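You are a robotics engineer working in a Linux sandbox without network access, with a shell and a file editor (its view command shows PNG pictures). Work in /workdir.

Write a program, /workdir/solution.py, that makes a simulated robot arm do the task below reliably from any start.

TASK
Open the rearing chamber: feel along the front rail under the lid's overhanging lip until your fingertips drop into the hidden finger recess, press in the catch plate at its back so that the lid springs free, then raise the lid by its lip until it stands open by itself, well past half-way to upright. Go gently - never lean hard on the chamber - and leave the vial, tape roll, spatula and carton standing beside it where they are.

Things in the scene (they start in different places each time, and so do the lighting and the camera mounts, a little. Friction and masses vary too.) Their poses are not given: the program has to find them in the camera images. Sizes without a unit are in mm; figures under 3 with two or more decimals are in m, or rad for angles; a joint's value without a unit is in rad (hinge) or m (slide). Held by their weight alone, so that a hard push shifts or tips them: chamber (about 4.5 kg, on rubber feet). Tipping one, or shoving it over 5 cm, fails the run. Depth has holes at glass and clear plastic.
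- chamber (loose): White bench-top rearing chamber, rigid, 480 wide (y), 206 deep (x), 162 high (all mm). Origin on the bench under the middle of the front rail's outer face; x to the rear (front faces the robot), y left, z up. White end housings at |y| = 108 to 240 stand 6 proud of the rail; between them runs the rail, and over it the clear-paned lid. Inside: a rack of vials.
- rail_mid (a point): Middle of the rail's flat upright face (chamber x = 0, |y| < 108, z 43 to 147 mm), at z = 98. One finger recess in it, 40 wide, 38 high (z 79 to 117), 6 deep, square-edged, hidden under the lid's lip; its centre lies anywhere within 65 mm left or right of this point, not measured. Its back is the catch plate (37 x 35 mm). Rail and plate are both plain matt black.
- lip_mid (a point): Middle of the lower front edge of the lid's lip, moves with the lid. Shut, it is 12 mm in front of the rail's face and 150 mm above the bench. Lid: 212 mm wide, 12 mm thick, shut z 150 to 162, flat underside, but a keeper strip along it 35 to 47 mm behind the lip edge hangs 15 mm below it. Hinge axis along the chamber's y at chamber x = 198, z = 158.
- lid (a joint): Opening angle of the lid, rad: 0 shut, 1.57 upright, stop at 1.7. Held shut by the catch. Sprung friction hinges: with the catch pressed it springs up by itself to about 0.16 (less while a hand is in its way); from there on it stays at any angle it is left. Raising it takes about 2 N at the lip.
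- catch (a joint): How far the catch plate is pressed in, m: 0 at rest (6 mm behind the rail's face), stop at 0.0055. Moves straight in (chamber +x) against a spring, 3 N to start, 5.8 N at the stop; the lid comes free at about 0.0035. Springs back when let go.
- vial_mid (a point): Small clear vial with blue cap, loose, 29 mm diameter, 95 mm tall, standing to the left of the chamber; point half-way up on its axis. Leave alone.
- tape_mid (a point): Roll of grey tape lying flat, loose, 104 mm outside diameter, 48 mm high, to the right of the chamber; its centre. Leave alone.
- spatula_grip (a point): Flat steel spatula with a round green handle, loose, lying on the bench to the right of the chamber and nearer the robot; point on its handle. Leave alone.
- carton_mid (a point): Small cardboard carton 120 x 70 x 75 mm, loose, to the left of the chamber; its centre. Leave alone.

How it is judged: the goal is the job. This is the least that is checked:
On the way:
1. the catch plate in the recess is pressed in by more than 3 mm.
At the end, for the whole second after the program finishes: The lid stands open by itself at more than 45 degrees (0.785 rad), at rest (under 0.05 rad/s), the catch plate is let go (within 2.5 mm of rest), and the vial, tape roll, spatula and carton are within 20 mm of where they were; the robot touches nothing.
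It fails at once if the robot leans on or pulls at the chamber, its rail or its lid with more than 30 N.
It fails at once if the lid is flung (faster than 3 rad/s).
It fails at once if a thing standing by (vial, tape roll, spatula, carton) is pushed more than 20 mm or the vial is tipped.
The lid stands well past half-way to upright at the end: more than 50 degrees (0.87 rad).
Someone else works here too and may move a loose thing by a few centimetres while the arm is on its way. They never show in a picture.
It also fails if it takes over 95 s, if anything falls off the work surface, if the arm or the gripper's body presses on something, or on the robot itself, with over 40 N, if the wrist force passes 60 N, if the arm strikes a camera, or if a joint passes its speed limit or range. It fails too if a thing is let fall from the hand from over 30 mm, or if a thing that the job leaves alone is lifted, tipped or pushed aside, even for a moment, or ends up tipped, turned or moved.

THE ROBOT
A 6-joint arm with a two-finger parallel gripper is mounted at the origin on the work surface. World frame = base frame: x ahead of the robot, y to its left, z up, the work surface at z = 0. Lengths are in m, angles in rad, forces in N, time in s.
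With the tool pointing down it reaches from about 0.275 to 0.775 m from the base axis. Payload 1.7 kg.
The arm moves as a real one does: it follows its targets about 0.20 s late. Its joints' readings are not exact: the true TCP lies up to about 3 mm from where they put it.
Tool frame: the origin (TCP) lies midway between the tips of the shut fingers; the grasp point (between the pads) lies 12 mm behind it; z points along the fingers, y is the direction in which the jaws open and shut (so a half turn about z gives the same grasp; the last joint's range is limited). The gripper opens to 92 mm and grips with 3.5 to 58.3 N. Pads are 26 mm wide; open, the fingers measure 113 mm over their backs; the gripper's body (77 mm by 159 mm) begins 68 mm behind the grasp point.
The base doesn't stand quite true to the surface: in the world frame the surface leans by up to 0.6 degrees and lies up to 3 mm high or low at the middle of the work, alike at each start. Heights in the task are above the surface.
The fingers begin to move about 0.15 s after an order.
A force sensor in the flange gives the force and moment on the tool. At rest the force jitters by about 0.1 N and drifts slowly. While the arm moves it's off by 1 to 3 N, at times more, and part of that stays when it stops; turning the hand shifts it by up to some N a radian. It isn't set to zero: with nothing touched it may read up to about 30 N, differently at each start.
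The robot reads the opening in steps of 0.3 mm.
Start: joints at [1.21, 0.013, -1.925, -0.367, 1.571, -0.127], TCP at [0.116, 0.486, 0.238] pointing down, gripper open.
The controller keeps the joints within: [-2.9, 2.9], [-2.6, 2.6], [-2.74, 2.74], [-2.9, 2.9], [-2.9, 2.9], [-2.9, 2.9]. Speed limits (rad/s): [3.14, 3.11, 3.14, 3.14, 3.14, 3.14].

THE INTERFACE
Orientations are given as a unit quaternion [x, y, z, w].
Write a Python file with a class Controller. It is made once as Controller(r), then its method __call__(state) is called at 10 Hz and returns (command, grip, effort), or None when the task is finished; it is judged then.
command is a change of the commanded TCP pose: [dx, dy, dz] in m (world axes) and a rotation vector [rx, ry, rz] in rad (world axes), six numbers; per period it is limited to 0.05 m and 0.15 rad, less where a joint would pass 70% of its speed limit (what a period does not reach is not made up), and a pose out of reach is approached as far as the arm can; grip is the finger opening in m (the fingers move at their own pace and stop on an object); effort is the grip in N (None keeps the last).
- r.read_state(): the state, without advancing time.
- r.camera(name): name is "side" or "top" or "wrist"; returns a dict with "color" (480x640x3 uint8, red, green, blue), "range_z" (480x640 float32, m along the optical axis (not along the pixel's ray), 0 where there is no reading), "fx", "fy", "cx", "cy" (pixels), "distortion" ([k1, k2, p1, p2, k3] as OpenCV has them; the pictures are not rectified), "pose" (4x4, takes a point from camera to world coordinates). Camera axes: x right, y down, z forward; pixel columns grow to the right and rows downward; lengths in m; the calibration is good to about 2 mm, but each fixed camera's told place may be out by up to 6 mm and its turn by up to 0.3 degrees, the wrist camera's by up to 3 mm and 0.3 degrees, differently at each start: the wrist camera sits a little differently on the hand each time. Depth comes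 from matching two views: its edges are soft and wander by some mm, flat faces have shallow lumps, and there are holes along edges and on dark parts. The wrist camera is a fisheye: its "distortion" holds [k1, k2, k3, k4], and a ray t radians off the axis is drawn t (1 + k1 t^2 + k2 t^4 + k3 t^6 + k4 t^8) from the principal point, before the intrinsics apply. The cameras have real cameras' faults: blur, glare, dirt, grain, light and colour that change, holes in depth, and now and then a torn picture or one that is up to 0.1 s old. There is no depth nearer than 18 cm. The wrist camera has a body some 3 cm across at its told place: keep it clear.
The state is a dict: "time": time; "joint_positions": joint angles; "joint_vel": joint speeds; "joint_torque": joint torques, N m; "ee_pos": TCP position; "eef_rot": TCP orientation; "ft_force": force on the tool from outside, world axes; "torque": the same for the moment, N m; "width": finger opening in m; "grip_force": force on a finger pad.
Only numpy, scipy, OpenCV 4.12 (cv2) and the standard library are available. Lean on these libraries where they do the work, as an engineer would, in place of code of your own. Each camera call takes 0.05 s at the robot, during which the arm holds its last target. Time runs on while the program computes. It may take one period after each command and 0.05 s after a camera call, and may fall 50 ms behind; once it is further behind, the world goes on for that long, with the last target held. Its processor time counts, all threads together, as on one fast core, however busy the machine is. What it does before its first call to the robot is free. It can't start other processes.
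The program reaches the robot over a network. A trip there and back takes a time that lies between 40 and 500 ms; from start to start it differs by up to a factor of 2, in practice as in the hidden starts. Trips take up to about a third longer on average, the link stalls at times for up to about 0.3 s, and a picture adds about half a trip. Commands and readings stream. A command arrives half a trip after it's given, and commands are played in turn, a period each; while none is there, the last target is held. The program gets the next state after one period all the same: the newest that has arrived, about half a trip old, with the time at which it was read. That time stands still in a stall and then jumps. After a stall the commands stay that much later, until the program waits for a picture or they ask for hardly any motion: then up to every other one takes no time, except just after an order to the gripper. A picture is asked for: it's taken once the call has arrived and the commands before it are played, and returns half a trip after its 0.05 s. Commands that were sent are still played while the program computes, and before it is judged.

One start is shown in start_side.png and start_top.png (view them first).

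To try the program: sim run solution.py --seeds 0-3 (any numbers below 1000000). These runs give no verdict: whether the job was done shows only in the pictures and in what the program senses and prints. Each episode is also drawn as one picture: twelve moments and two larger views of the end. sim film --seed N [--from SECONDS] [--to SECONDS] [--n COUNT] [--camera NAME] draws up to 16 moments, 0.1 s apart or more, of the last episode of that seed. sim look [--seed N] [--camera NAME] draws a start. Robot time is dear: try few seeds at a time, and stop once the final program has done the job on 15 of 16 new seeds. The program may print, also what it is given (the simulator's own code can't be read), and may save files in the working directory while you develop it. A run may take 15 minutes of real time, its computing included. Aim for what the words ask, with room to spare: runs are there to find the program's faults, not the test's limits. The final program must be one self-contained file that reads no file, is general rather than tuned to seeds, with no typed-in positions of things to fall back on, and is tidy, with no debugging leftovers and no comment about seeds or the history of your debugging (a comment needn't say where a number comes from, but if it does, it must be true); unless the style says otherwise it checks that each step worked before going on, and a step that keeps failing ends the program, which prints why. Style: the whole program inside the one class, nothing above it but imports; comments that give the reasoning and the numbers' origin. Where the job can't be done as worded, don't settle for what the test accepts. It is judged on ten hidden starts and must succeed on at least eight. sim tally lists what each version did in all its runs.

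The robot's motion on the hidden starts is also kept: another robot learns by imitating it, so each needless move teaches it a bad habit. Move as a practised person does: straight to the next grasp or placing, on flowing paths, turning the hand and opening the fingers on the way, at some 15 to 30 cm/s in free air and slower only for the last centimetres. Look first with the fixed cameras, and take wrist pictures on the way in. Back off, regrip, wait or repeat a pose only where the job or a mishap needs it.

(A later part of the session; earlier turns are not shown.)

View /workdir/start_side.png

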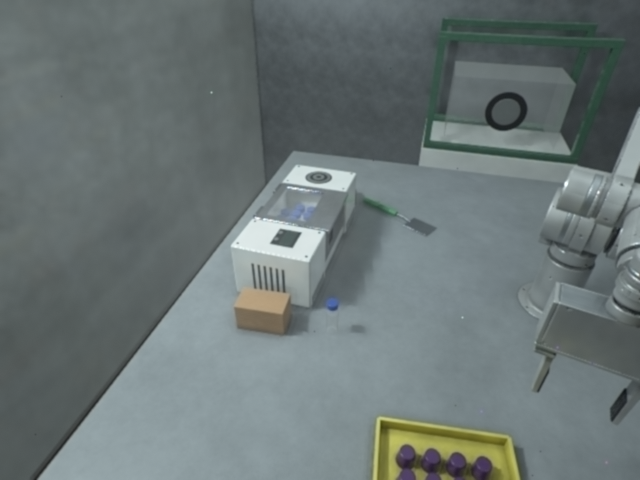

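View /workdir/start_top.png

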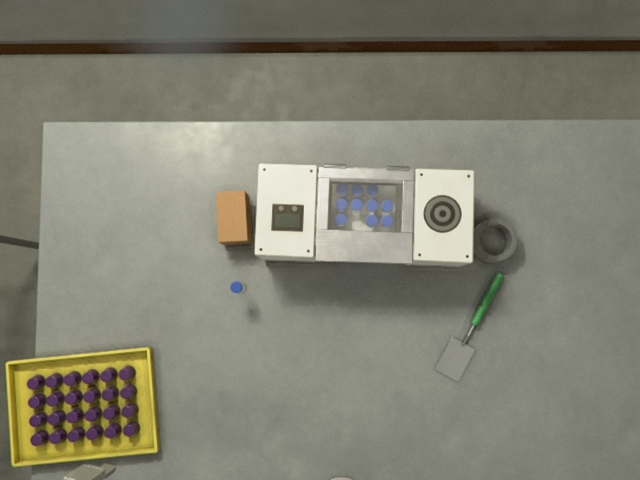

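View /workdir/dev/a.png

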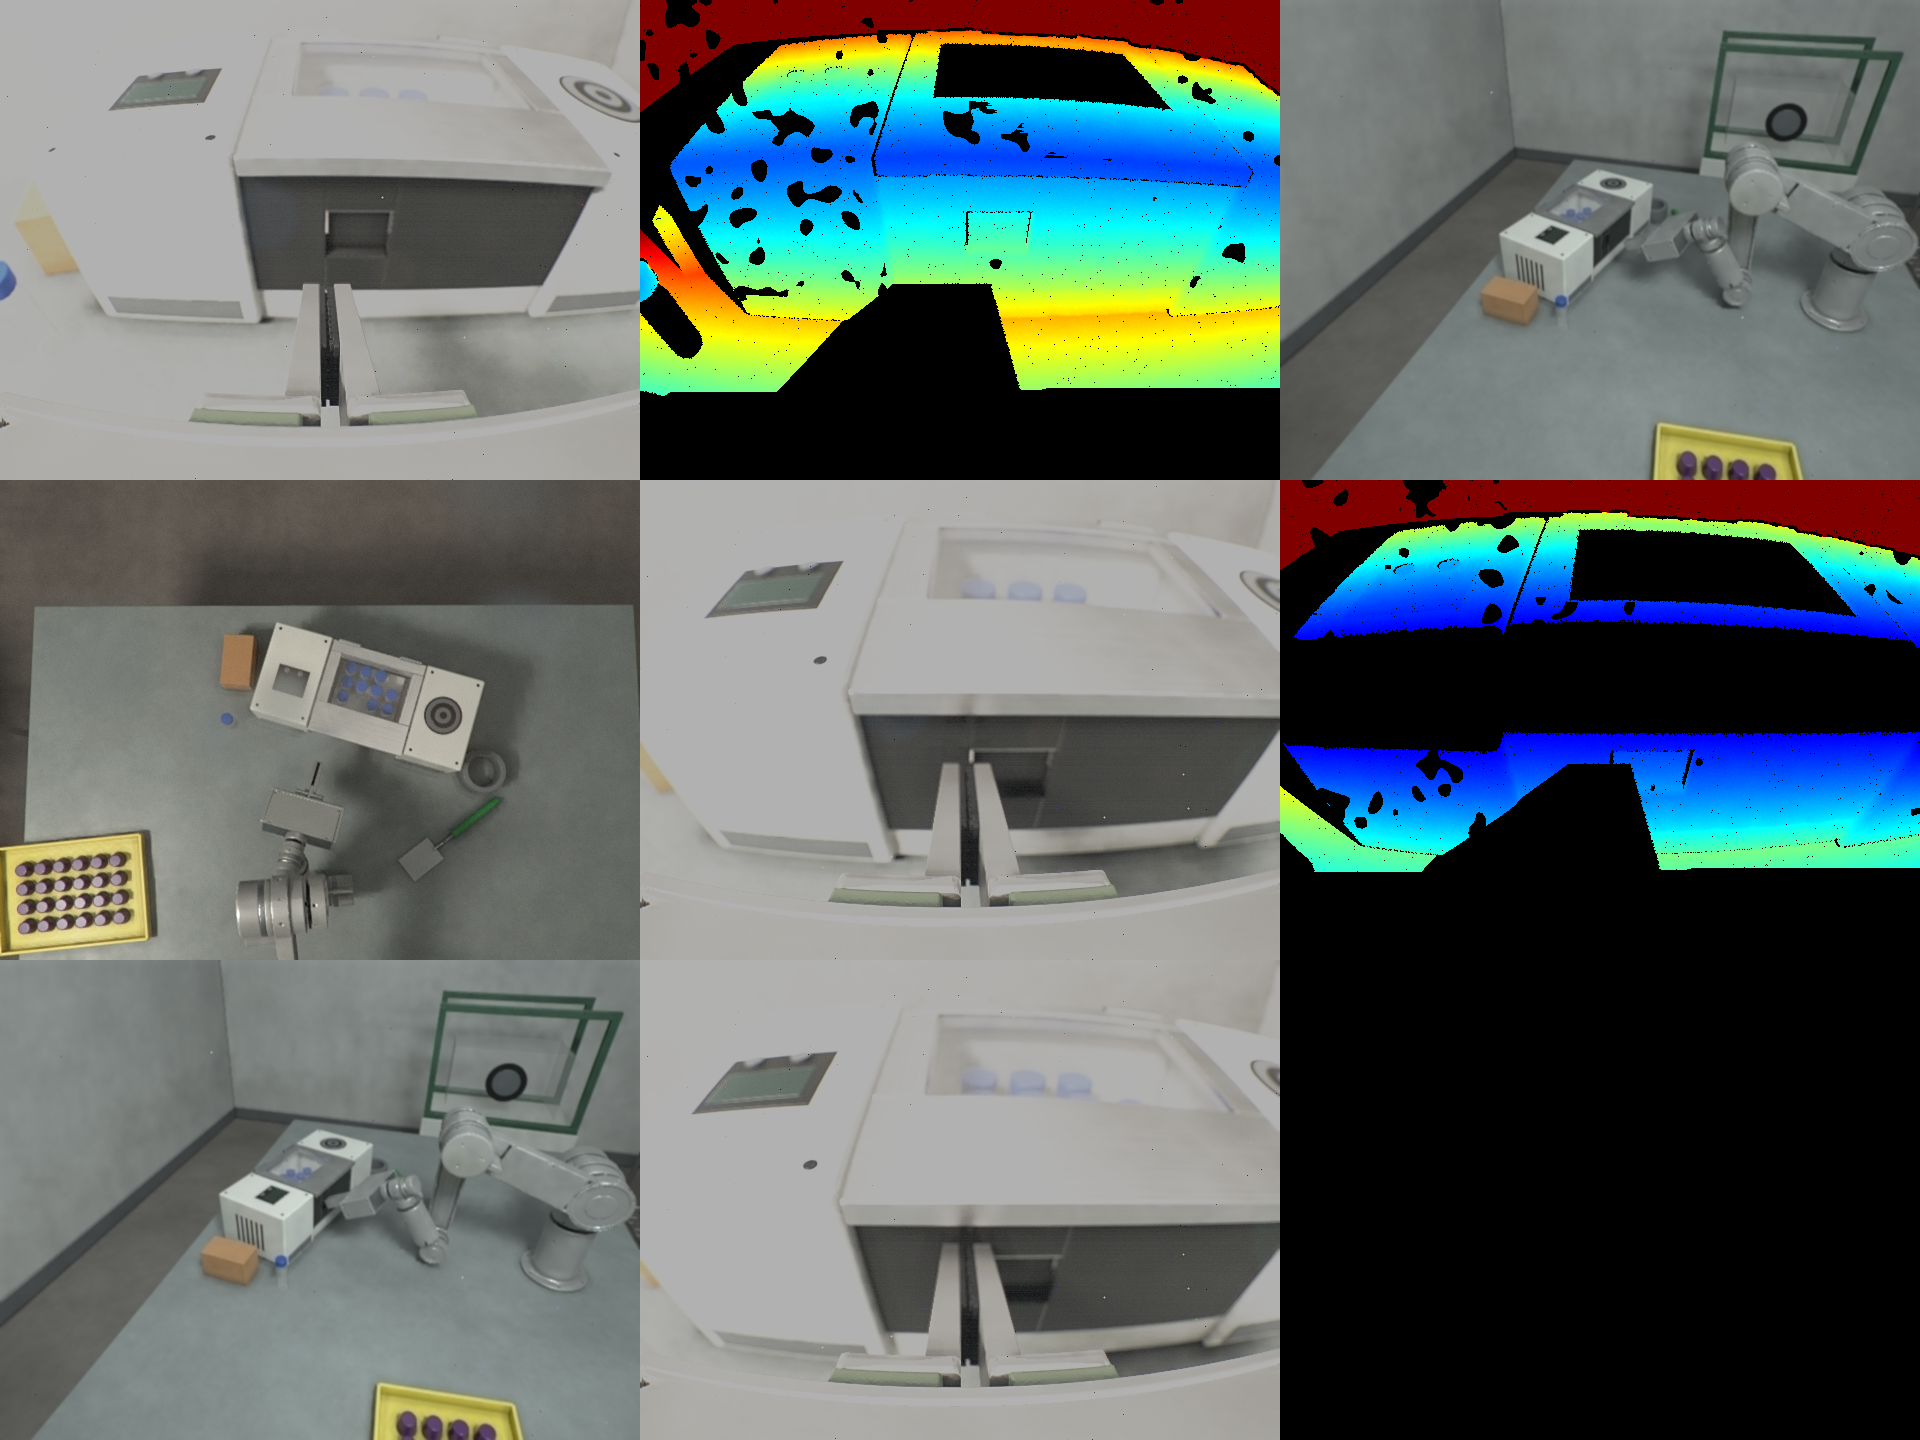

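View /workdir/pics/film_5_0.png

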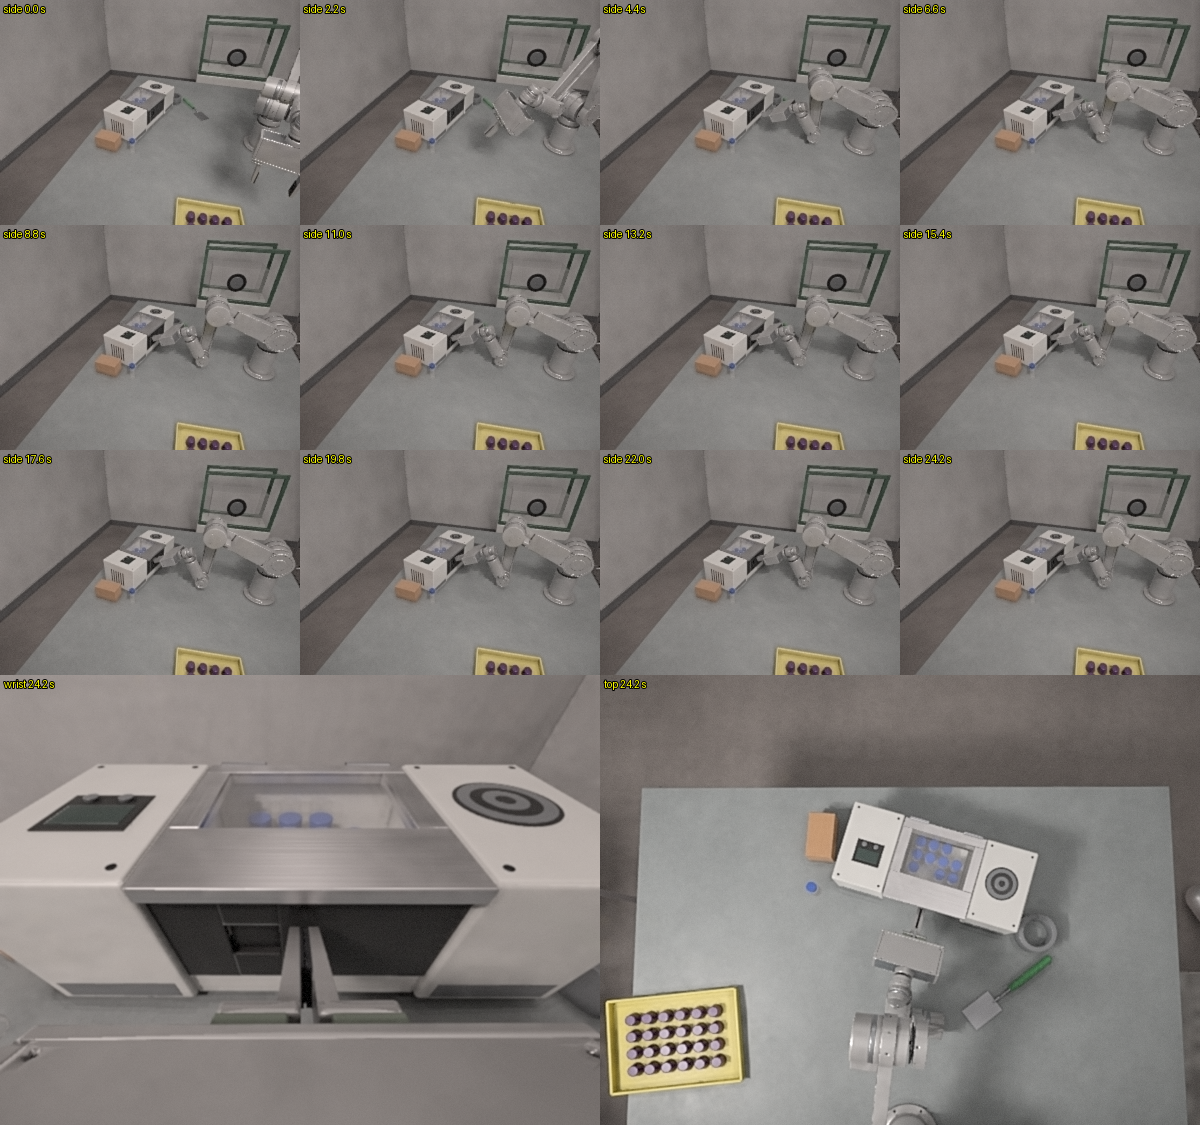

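```bash
cd /workdir; cat > dev/kin.py <<'E'
import pickle,numpy as np,cv2,sys
from scipy.spatial.transform import Rotation as Ro
from scipy.optimize import least_squares
np.set_printoptions(precision=3,suppress=True,linewidth=200)
log,pics,(o,t)=pickle.load(open(f'dev/probe_53947.pkl','rb'))
def basis(q):
    Z=Ro.from_euler('z',q[0]);u=lambda a:np.array([np.sin(a),0,np.cos(a)]);T=q[1]-q[2]+q[3]
    R=Z*Ro.from_euler('y',T)*Ro.from_euler('z',q[4]-np.pi/2)
    return np.array([Z.apply(v) for v in([0,0,1],[0,1,0],u(q[1]),u(q[1]-q[2]),u(T))]+[R.apply([1,0,0])]).T,R.apply([1,0,0])
A=np.vstack([basis(l['joint_positions'])[0] for l in log]);b=np.hstack([l['ee_pos'] for l in log])
x=np.linalg.lstsq(A,b,rcond=None)[0];print(x,np.abs(A@x-b).max(),basis(log[50]['joint_positions'])[1],Ro.from_quat(log[50]['eef_rot']).apply([0,0,1]))
def ik(p,z):
    r=least_squares(lambda q:np.r_[basis(q)[0]@x-p,basis(q)[1]-z],[0,1,-2,-2.4,1.5]);B=basis(r.x)[0]
    return r.x,round(r.cost,6),B[:,:4]@x[:4]
for th in(30,40,45):
  for rx,y,yaw in((.52,0,0),(.52,.12,-.3),(.52,.12,.3),(.63,-.12,.3),(.63,.12,.3)):
    a=np.radians(th);C=Ro.from_euler('z',yaw);z=C.apply([np.cos(a),0,-np.sin(a)])
    print(th,rx,y,yaw,*ik(np.array([rx,y,0])+C.apply([-.08,.085,.11]),z),'|',*ik(np.array([rx,y,0])+C.apply([-.01,0,.09]),z),'|',*ik(np.array([rx,y,0])+C.apply([.12,0,.33]),z)[:2])
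c=pics[1][1]
v,u=np.mgrid[:480,:640];K=np.array([[c['fx'],0,c['cx']],[0,c['fy'],c['cy']],[0,0,1]])
xy=cv2.fisheye.undistortPoints(np.stack([u,v],-1).reshape(-1,1,2).astype('f8'),K,c['distortion']).reshape(480,640,2)
z=c['range_z'];P=np.dstack([xy*z[...,None],z])@c['pose'][:3,:3].T+c['pose'][:3,3]
Q=Ro.from_euler('z',-t).apply((P-o).reshape(-1,3)).reshape(480,640,3)*1e3
f=lambda a:cv2.applyColorMap(np.clip(a*255,0,255).astype('u1'),cv2.COLORMAP_JET)*(z>0)[...,None].astype('u1')
cv2.imwrite('dev/a.png',np.hstack([f((Q[...,0]+16)/24),f((Q[...,2]-152)/20),f((Q[...,2]+10)/20)]))
Q=Q[z>0]
for y in range(-220,240,20):
    m=(abs(Q[:,1]-y)<10);a=m&(abs(Q[:,2]-95)<40)&(abs(Q[:,0])<25);b=m&(abs(Q[:,2]-162)<12)&(abs(Q[:,0]-30)<20);g=m&(abs(Q[:,2])<12)&(abs(Q[:,0]+50)<25)
    print(y,*[np.array([np.median(Q[k,i]),Q[k,i].std(),k.sum()]) if k.any() else None for k,i in((a,0),(b,2),(g,2))])
E
python3 dev/kin.py
```

View /workdir/dev/a.png

```text
[0.26  0.063 0.316 0.314 0.199 0.224] 7.771561172376096e-16 [ 0.833 -0.241 -0.498] [ 0.833 -0.241 -0.498]
30 0.52 0 0 [ 0.087  1.375 -2.291 -3.141  1.495] 0.0 [0.146 0.076 0.05 ] | [-0.201  1.354 -2.112 -2.933  1.745] 0.0 [0.217 0.02  0.03 ] | [-0.142  0.548 -1.995 -2.015  1.694] 0.0
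30 0.52 0.12 -0.3 [ 0.624  1.144 -2.095 -2.474  0.807] 0.0 [0.171 0.202 0.078] | [ 0.335  1.283 -2.027 -2.688  1.031] 0.0 [0.215 0.142 0.04 ] | [ 0.171  0.57  -1.928 -1.922  1.167] 0.0
30 0.52 0.12 0.3 [ 0.233  1.371 -2.286 -3.133  1.629] 0.0 [0.136 0.097 0.049] | [-0.011  1.336 -2.083 -2.874  1.839] 0.0 [0.222 0.061 0.032] | [ 0.077  0.572 -1.946 -1.983  1.763] 0.0
30 0.63 -0.12 0.3 [-0.511  1.192 -2.153 -2.648  2.249] 0.0 [ 0.231 -0.057  0.069] | [-0.527  1.242 -1.776 -2.312  2.262] 0.0 [ 0.323 -0.115  0.05 ] | [-0.358  0.768 -1.518 -1.655  2.129] 0.0
30 0.63 0.12 0.3 [ 0.162  1.245 -2.029 -2.746  1.69 ] 0.0 [0.244 0.104 0.05 ] | [-0.008  1.3   -1.754 -2.51   1.837] 0.0 [0.332 0.061 0.032] | [ 0.062  0.805 -1.489 -1.759  1.776] 0.0
40 0.52 0 0 [ 0.08   1.183 -2.444 -2.927  1.509] 0.0 [0.14  0.075 0.101] | [-0.188  1.167 -2.257 -2.717  1.714] 0.0 [0.211 0.024 0.082] | [-0.135  0.394 -1.996 -1.688  1.674] 0.0
40 0.52 0.12 -0.3 [ 0.581  0.935 -2.228 -2.242  0.939] 0.0 [0.172 0.188 0.133] | [ 0.301  1.091 -2.178 -2.475  1.123] 0.0 [0.211 0.132 0.094] | [ 0.15   0.413 -1.937 -1.6    1.231] 0.0
40 0.52 0.12 0.3 [ 0.238  1.177 -2.436 -2.914  1.618] 0.0 [0.13  0.097 0.101] | [ 0.009  1.148 -2.226 -2.654  1.792] 0.0 [0.215 0.065 0.084] | [ 0.087  0.423 -1.947 -1.66   1.733] 0.0
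40 0.63 -0.12 0.3 [-0.467  0.979 -2.28  -2.398  2.132] 0.0 [ 0.229 -0.045  0.124] | [-0.493  1.058 -1.903 -2.086  2.148] 0.0 [ 0.322 -0.101  0.106] | [-0.335  0.644 -1.522 -1.361  2.043] 0.0
40 0.63 0.12 0.3 [ 0.17   1.058 -2.157 -2.513  1.67 ] 0.0 [0.238 0.105 0.102] | [ 0.007  1.127 -1.885 -2.292  1.794] 0.0 [0.325 0.065 0.084] | [ 0.071  0.687 -1.497 -1.473  1.746] 0.0
45 0.52 0 0 [ 0.076  1.063 -2.505 -2.781  1.517] 0.0 [0.141 0.074 0.128] | [-0.181  1.06  -2.312 -2.578  1.698] 0.0 [0.212 0.026 0.109] | [-0.132  0.332 -1.972 -1.514  1.664] 0.0
45 0.52 0.12 -0.3 [ 0.556  0.831 -2.269 -2.109  1.007] 0.0 [0.176 0.184 0.159] | [ 0.282  0.988 -2.231 -2.345  1.172] 0.0 [0.212 0.127 0.121] | [ 0.139  0.352 -1.916 -1.433  1.266] 0.0
45 0.52 0.12 0.3 [ 0.241  1.056 -2.496 -2.766  1.613] 0.0 [0.13  0.097 0.128] | [ 0.019  1.042 -2.279 -2.515  1.768] 0.0 [0.215 0.067 0.11 ] | [ 0.093  0.363 -1.923 -1.49   1.717] 0.0
45 0.63 -0.12 0.3 [-0.444  0.869 -2.318 -2.25   2.07 ] 0.0 [ 0.232 -0.04   0.15 ] | [-0.474  0.972 -1.938 -1.959  2.088] 0.0 [ 0.325 -0.096  0.132] | [-0.322  0.601 -1.495 -1.208  1.996] 0.0
45 0.63 0.12 0.3 [ 0.175  0.957 -2.202 -2.369  1.659] 0.0 [0.238 0.106 0.128] | [ 0.015  1.041 -1.928 -2.162  1.771] 0.0 [0.325 0.068 0.11 ] | [ 0.076  0.643 -1.474 -1.319  1.728] 0.0
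-220 None None [  0.532   0.735 581.   ]
-200 [-11.592   0.48  145.   ] None [  0.338   0.751 815.   ]
-180 [-11.515   0.496 586.   ] [162.611   0.281  60.   ] [  0.467   0.667 868.   ]
-160 [ -11.569    0.537 1206.   ] [162.557   0.364 374.   ] [  0.538   0.679 950.   ]
-140 [ -11.676    0.513 1333.   ] [162.591   0.396 458.   ] [   0.446    0.742 1045.   ]
-120 [ -11.172    2.069 2180.   ] [162.292   0.612 610.   ] [   0.266    0.696 1057.   ]
-100 [  -5.666    0.534 1954.   ] [163.074   0.402 612.   ] [   0.511    0.752 1090.   ]
-80 [  -5.741    0.545 2147.   ] [162.997   0.383 702.   ] [   0.474    0.696 1094.   ]
-60 [  -5.851    0.515 2343.   ] [163.044   0.377 798.   ] [   0.432    0.732 1123.   ]
-40 [  -5.951    0.54  2536.   ] [163.038   0.408 868.   ] [   0.597    0.717 1117.   ]
-20 [  -5.969    0.536 2719.   ] [163.101   0.366 925.   ] [   0.455    0.705 1125.   ]
0 [  -6.092    0.527 2900.   ] [163.141   0.351 978.   ] [   0.523    0.714 1168.   ]
20 [  -5.872    2.765 3051.   ] [163.203   0.377 990.   ] [  0.345   0.707 645.   ]
40 [  -5.289    3.026 2919.   ] [163.044   0.362 920.   ] None
60 [  -6.16     2.115 3028.   ] [163.272   0.351 563.   ] None
80 [  -6.319    0.508 3096.   ] [ 163.023    0.347 1059.   ] None
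100 [  -6.789    2.236 3238.   ] [162.944   1.174 912.   ] None
120 [ -12.56     0.519 2589.   ] [162.571   0.361 612.   ] None
140 [ -12.604    0.513 2427.   ] [162.546   0.688 907.   ] None
160 [ -12.555    0.528 2336.   ] [162.82    0.745 438.   ] [ 0.184  0.746 10.   ]
180 [ -12.709    0.492 2222.   ] [162.662   0.653 682.   ] [  0.642   0.698 588.   ]
200 [ -12.771    0.516 1686.   ] [162.688   0.558 727.   ] [   0.547    0.701 1211.   ]
220 [ -12.847    0.519 1719.   ] [162.567   0.38  439.   ] [   0.623    0.74  1196.   ]
```

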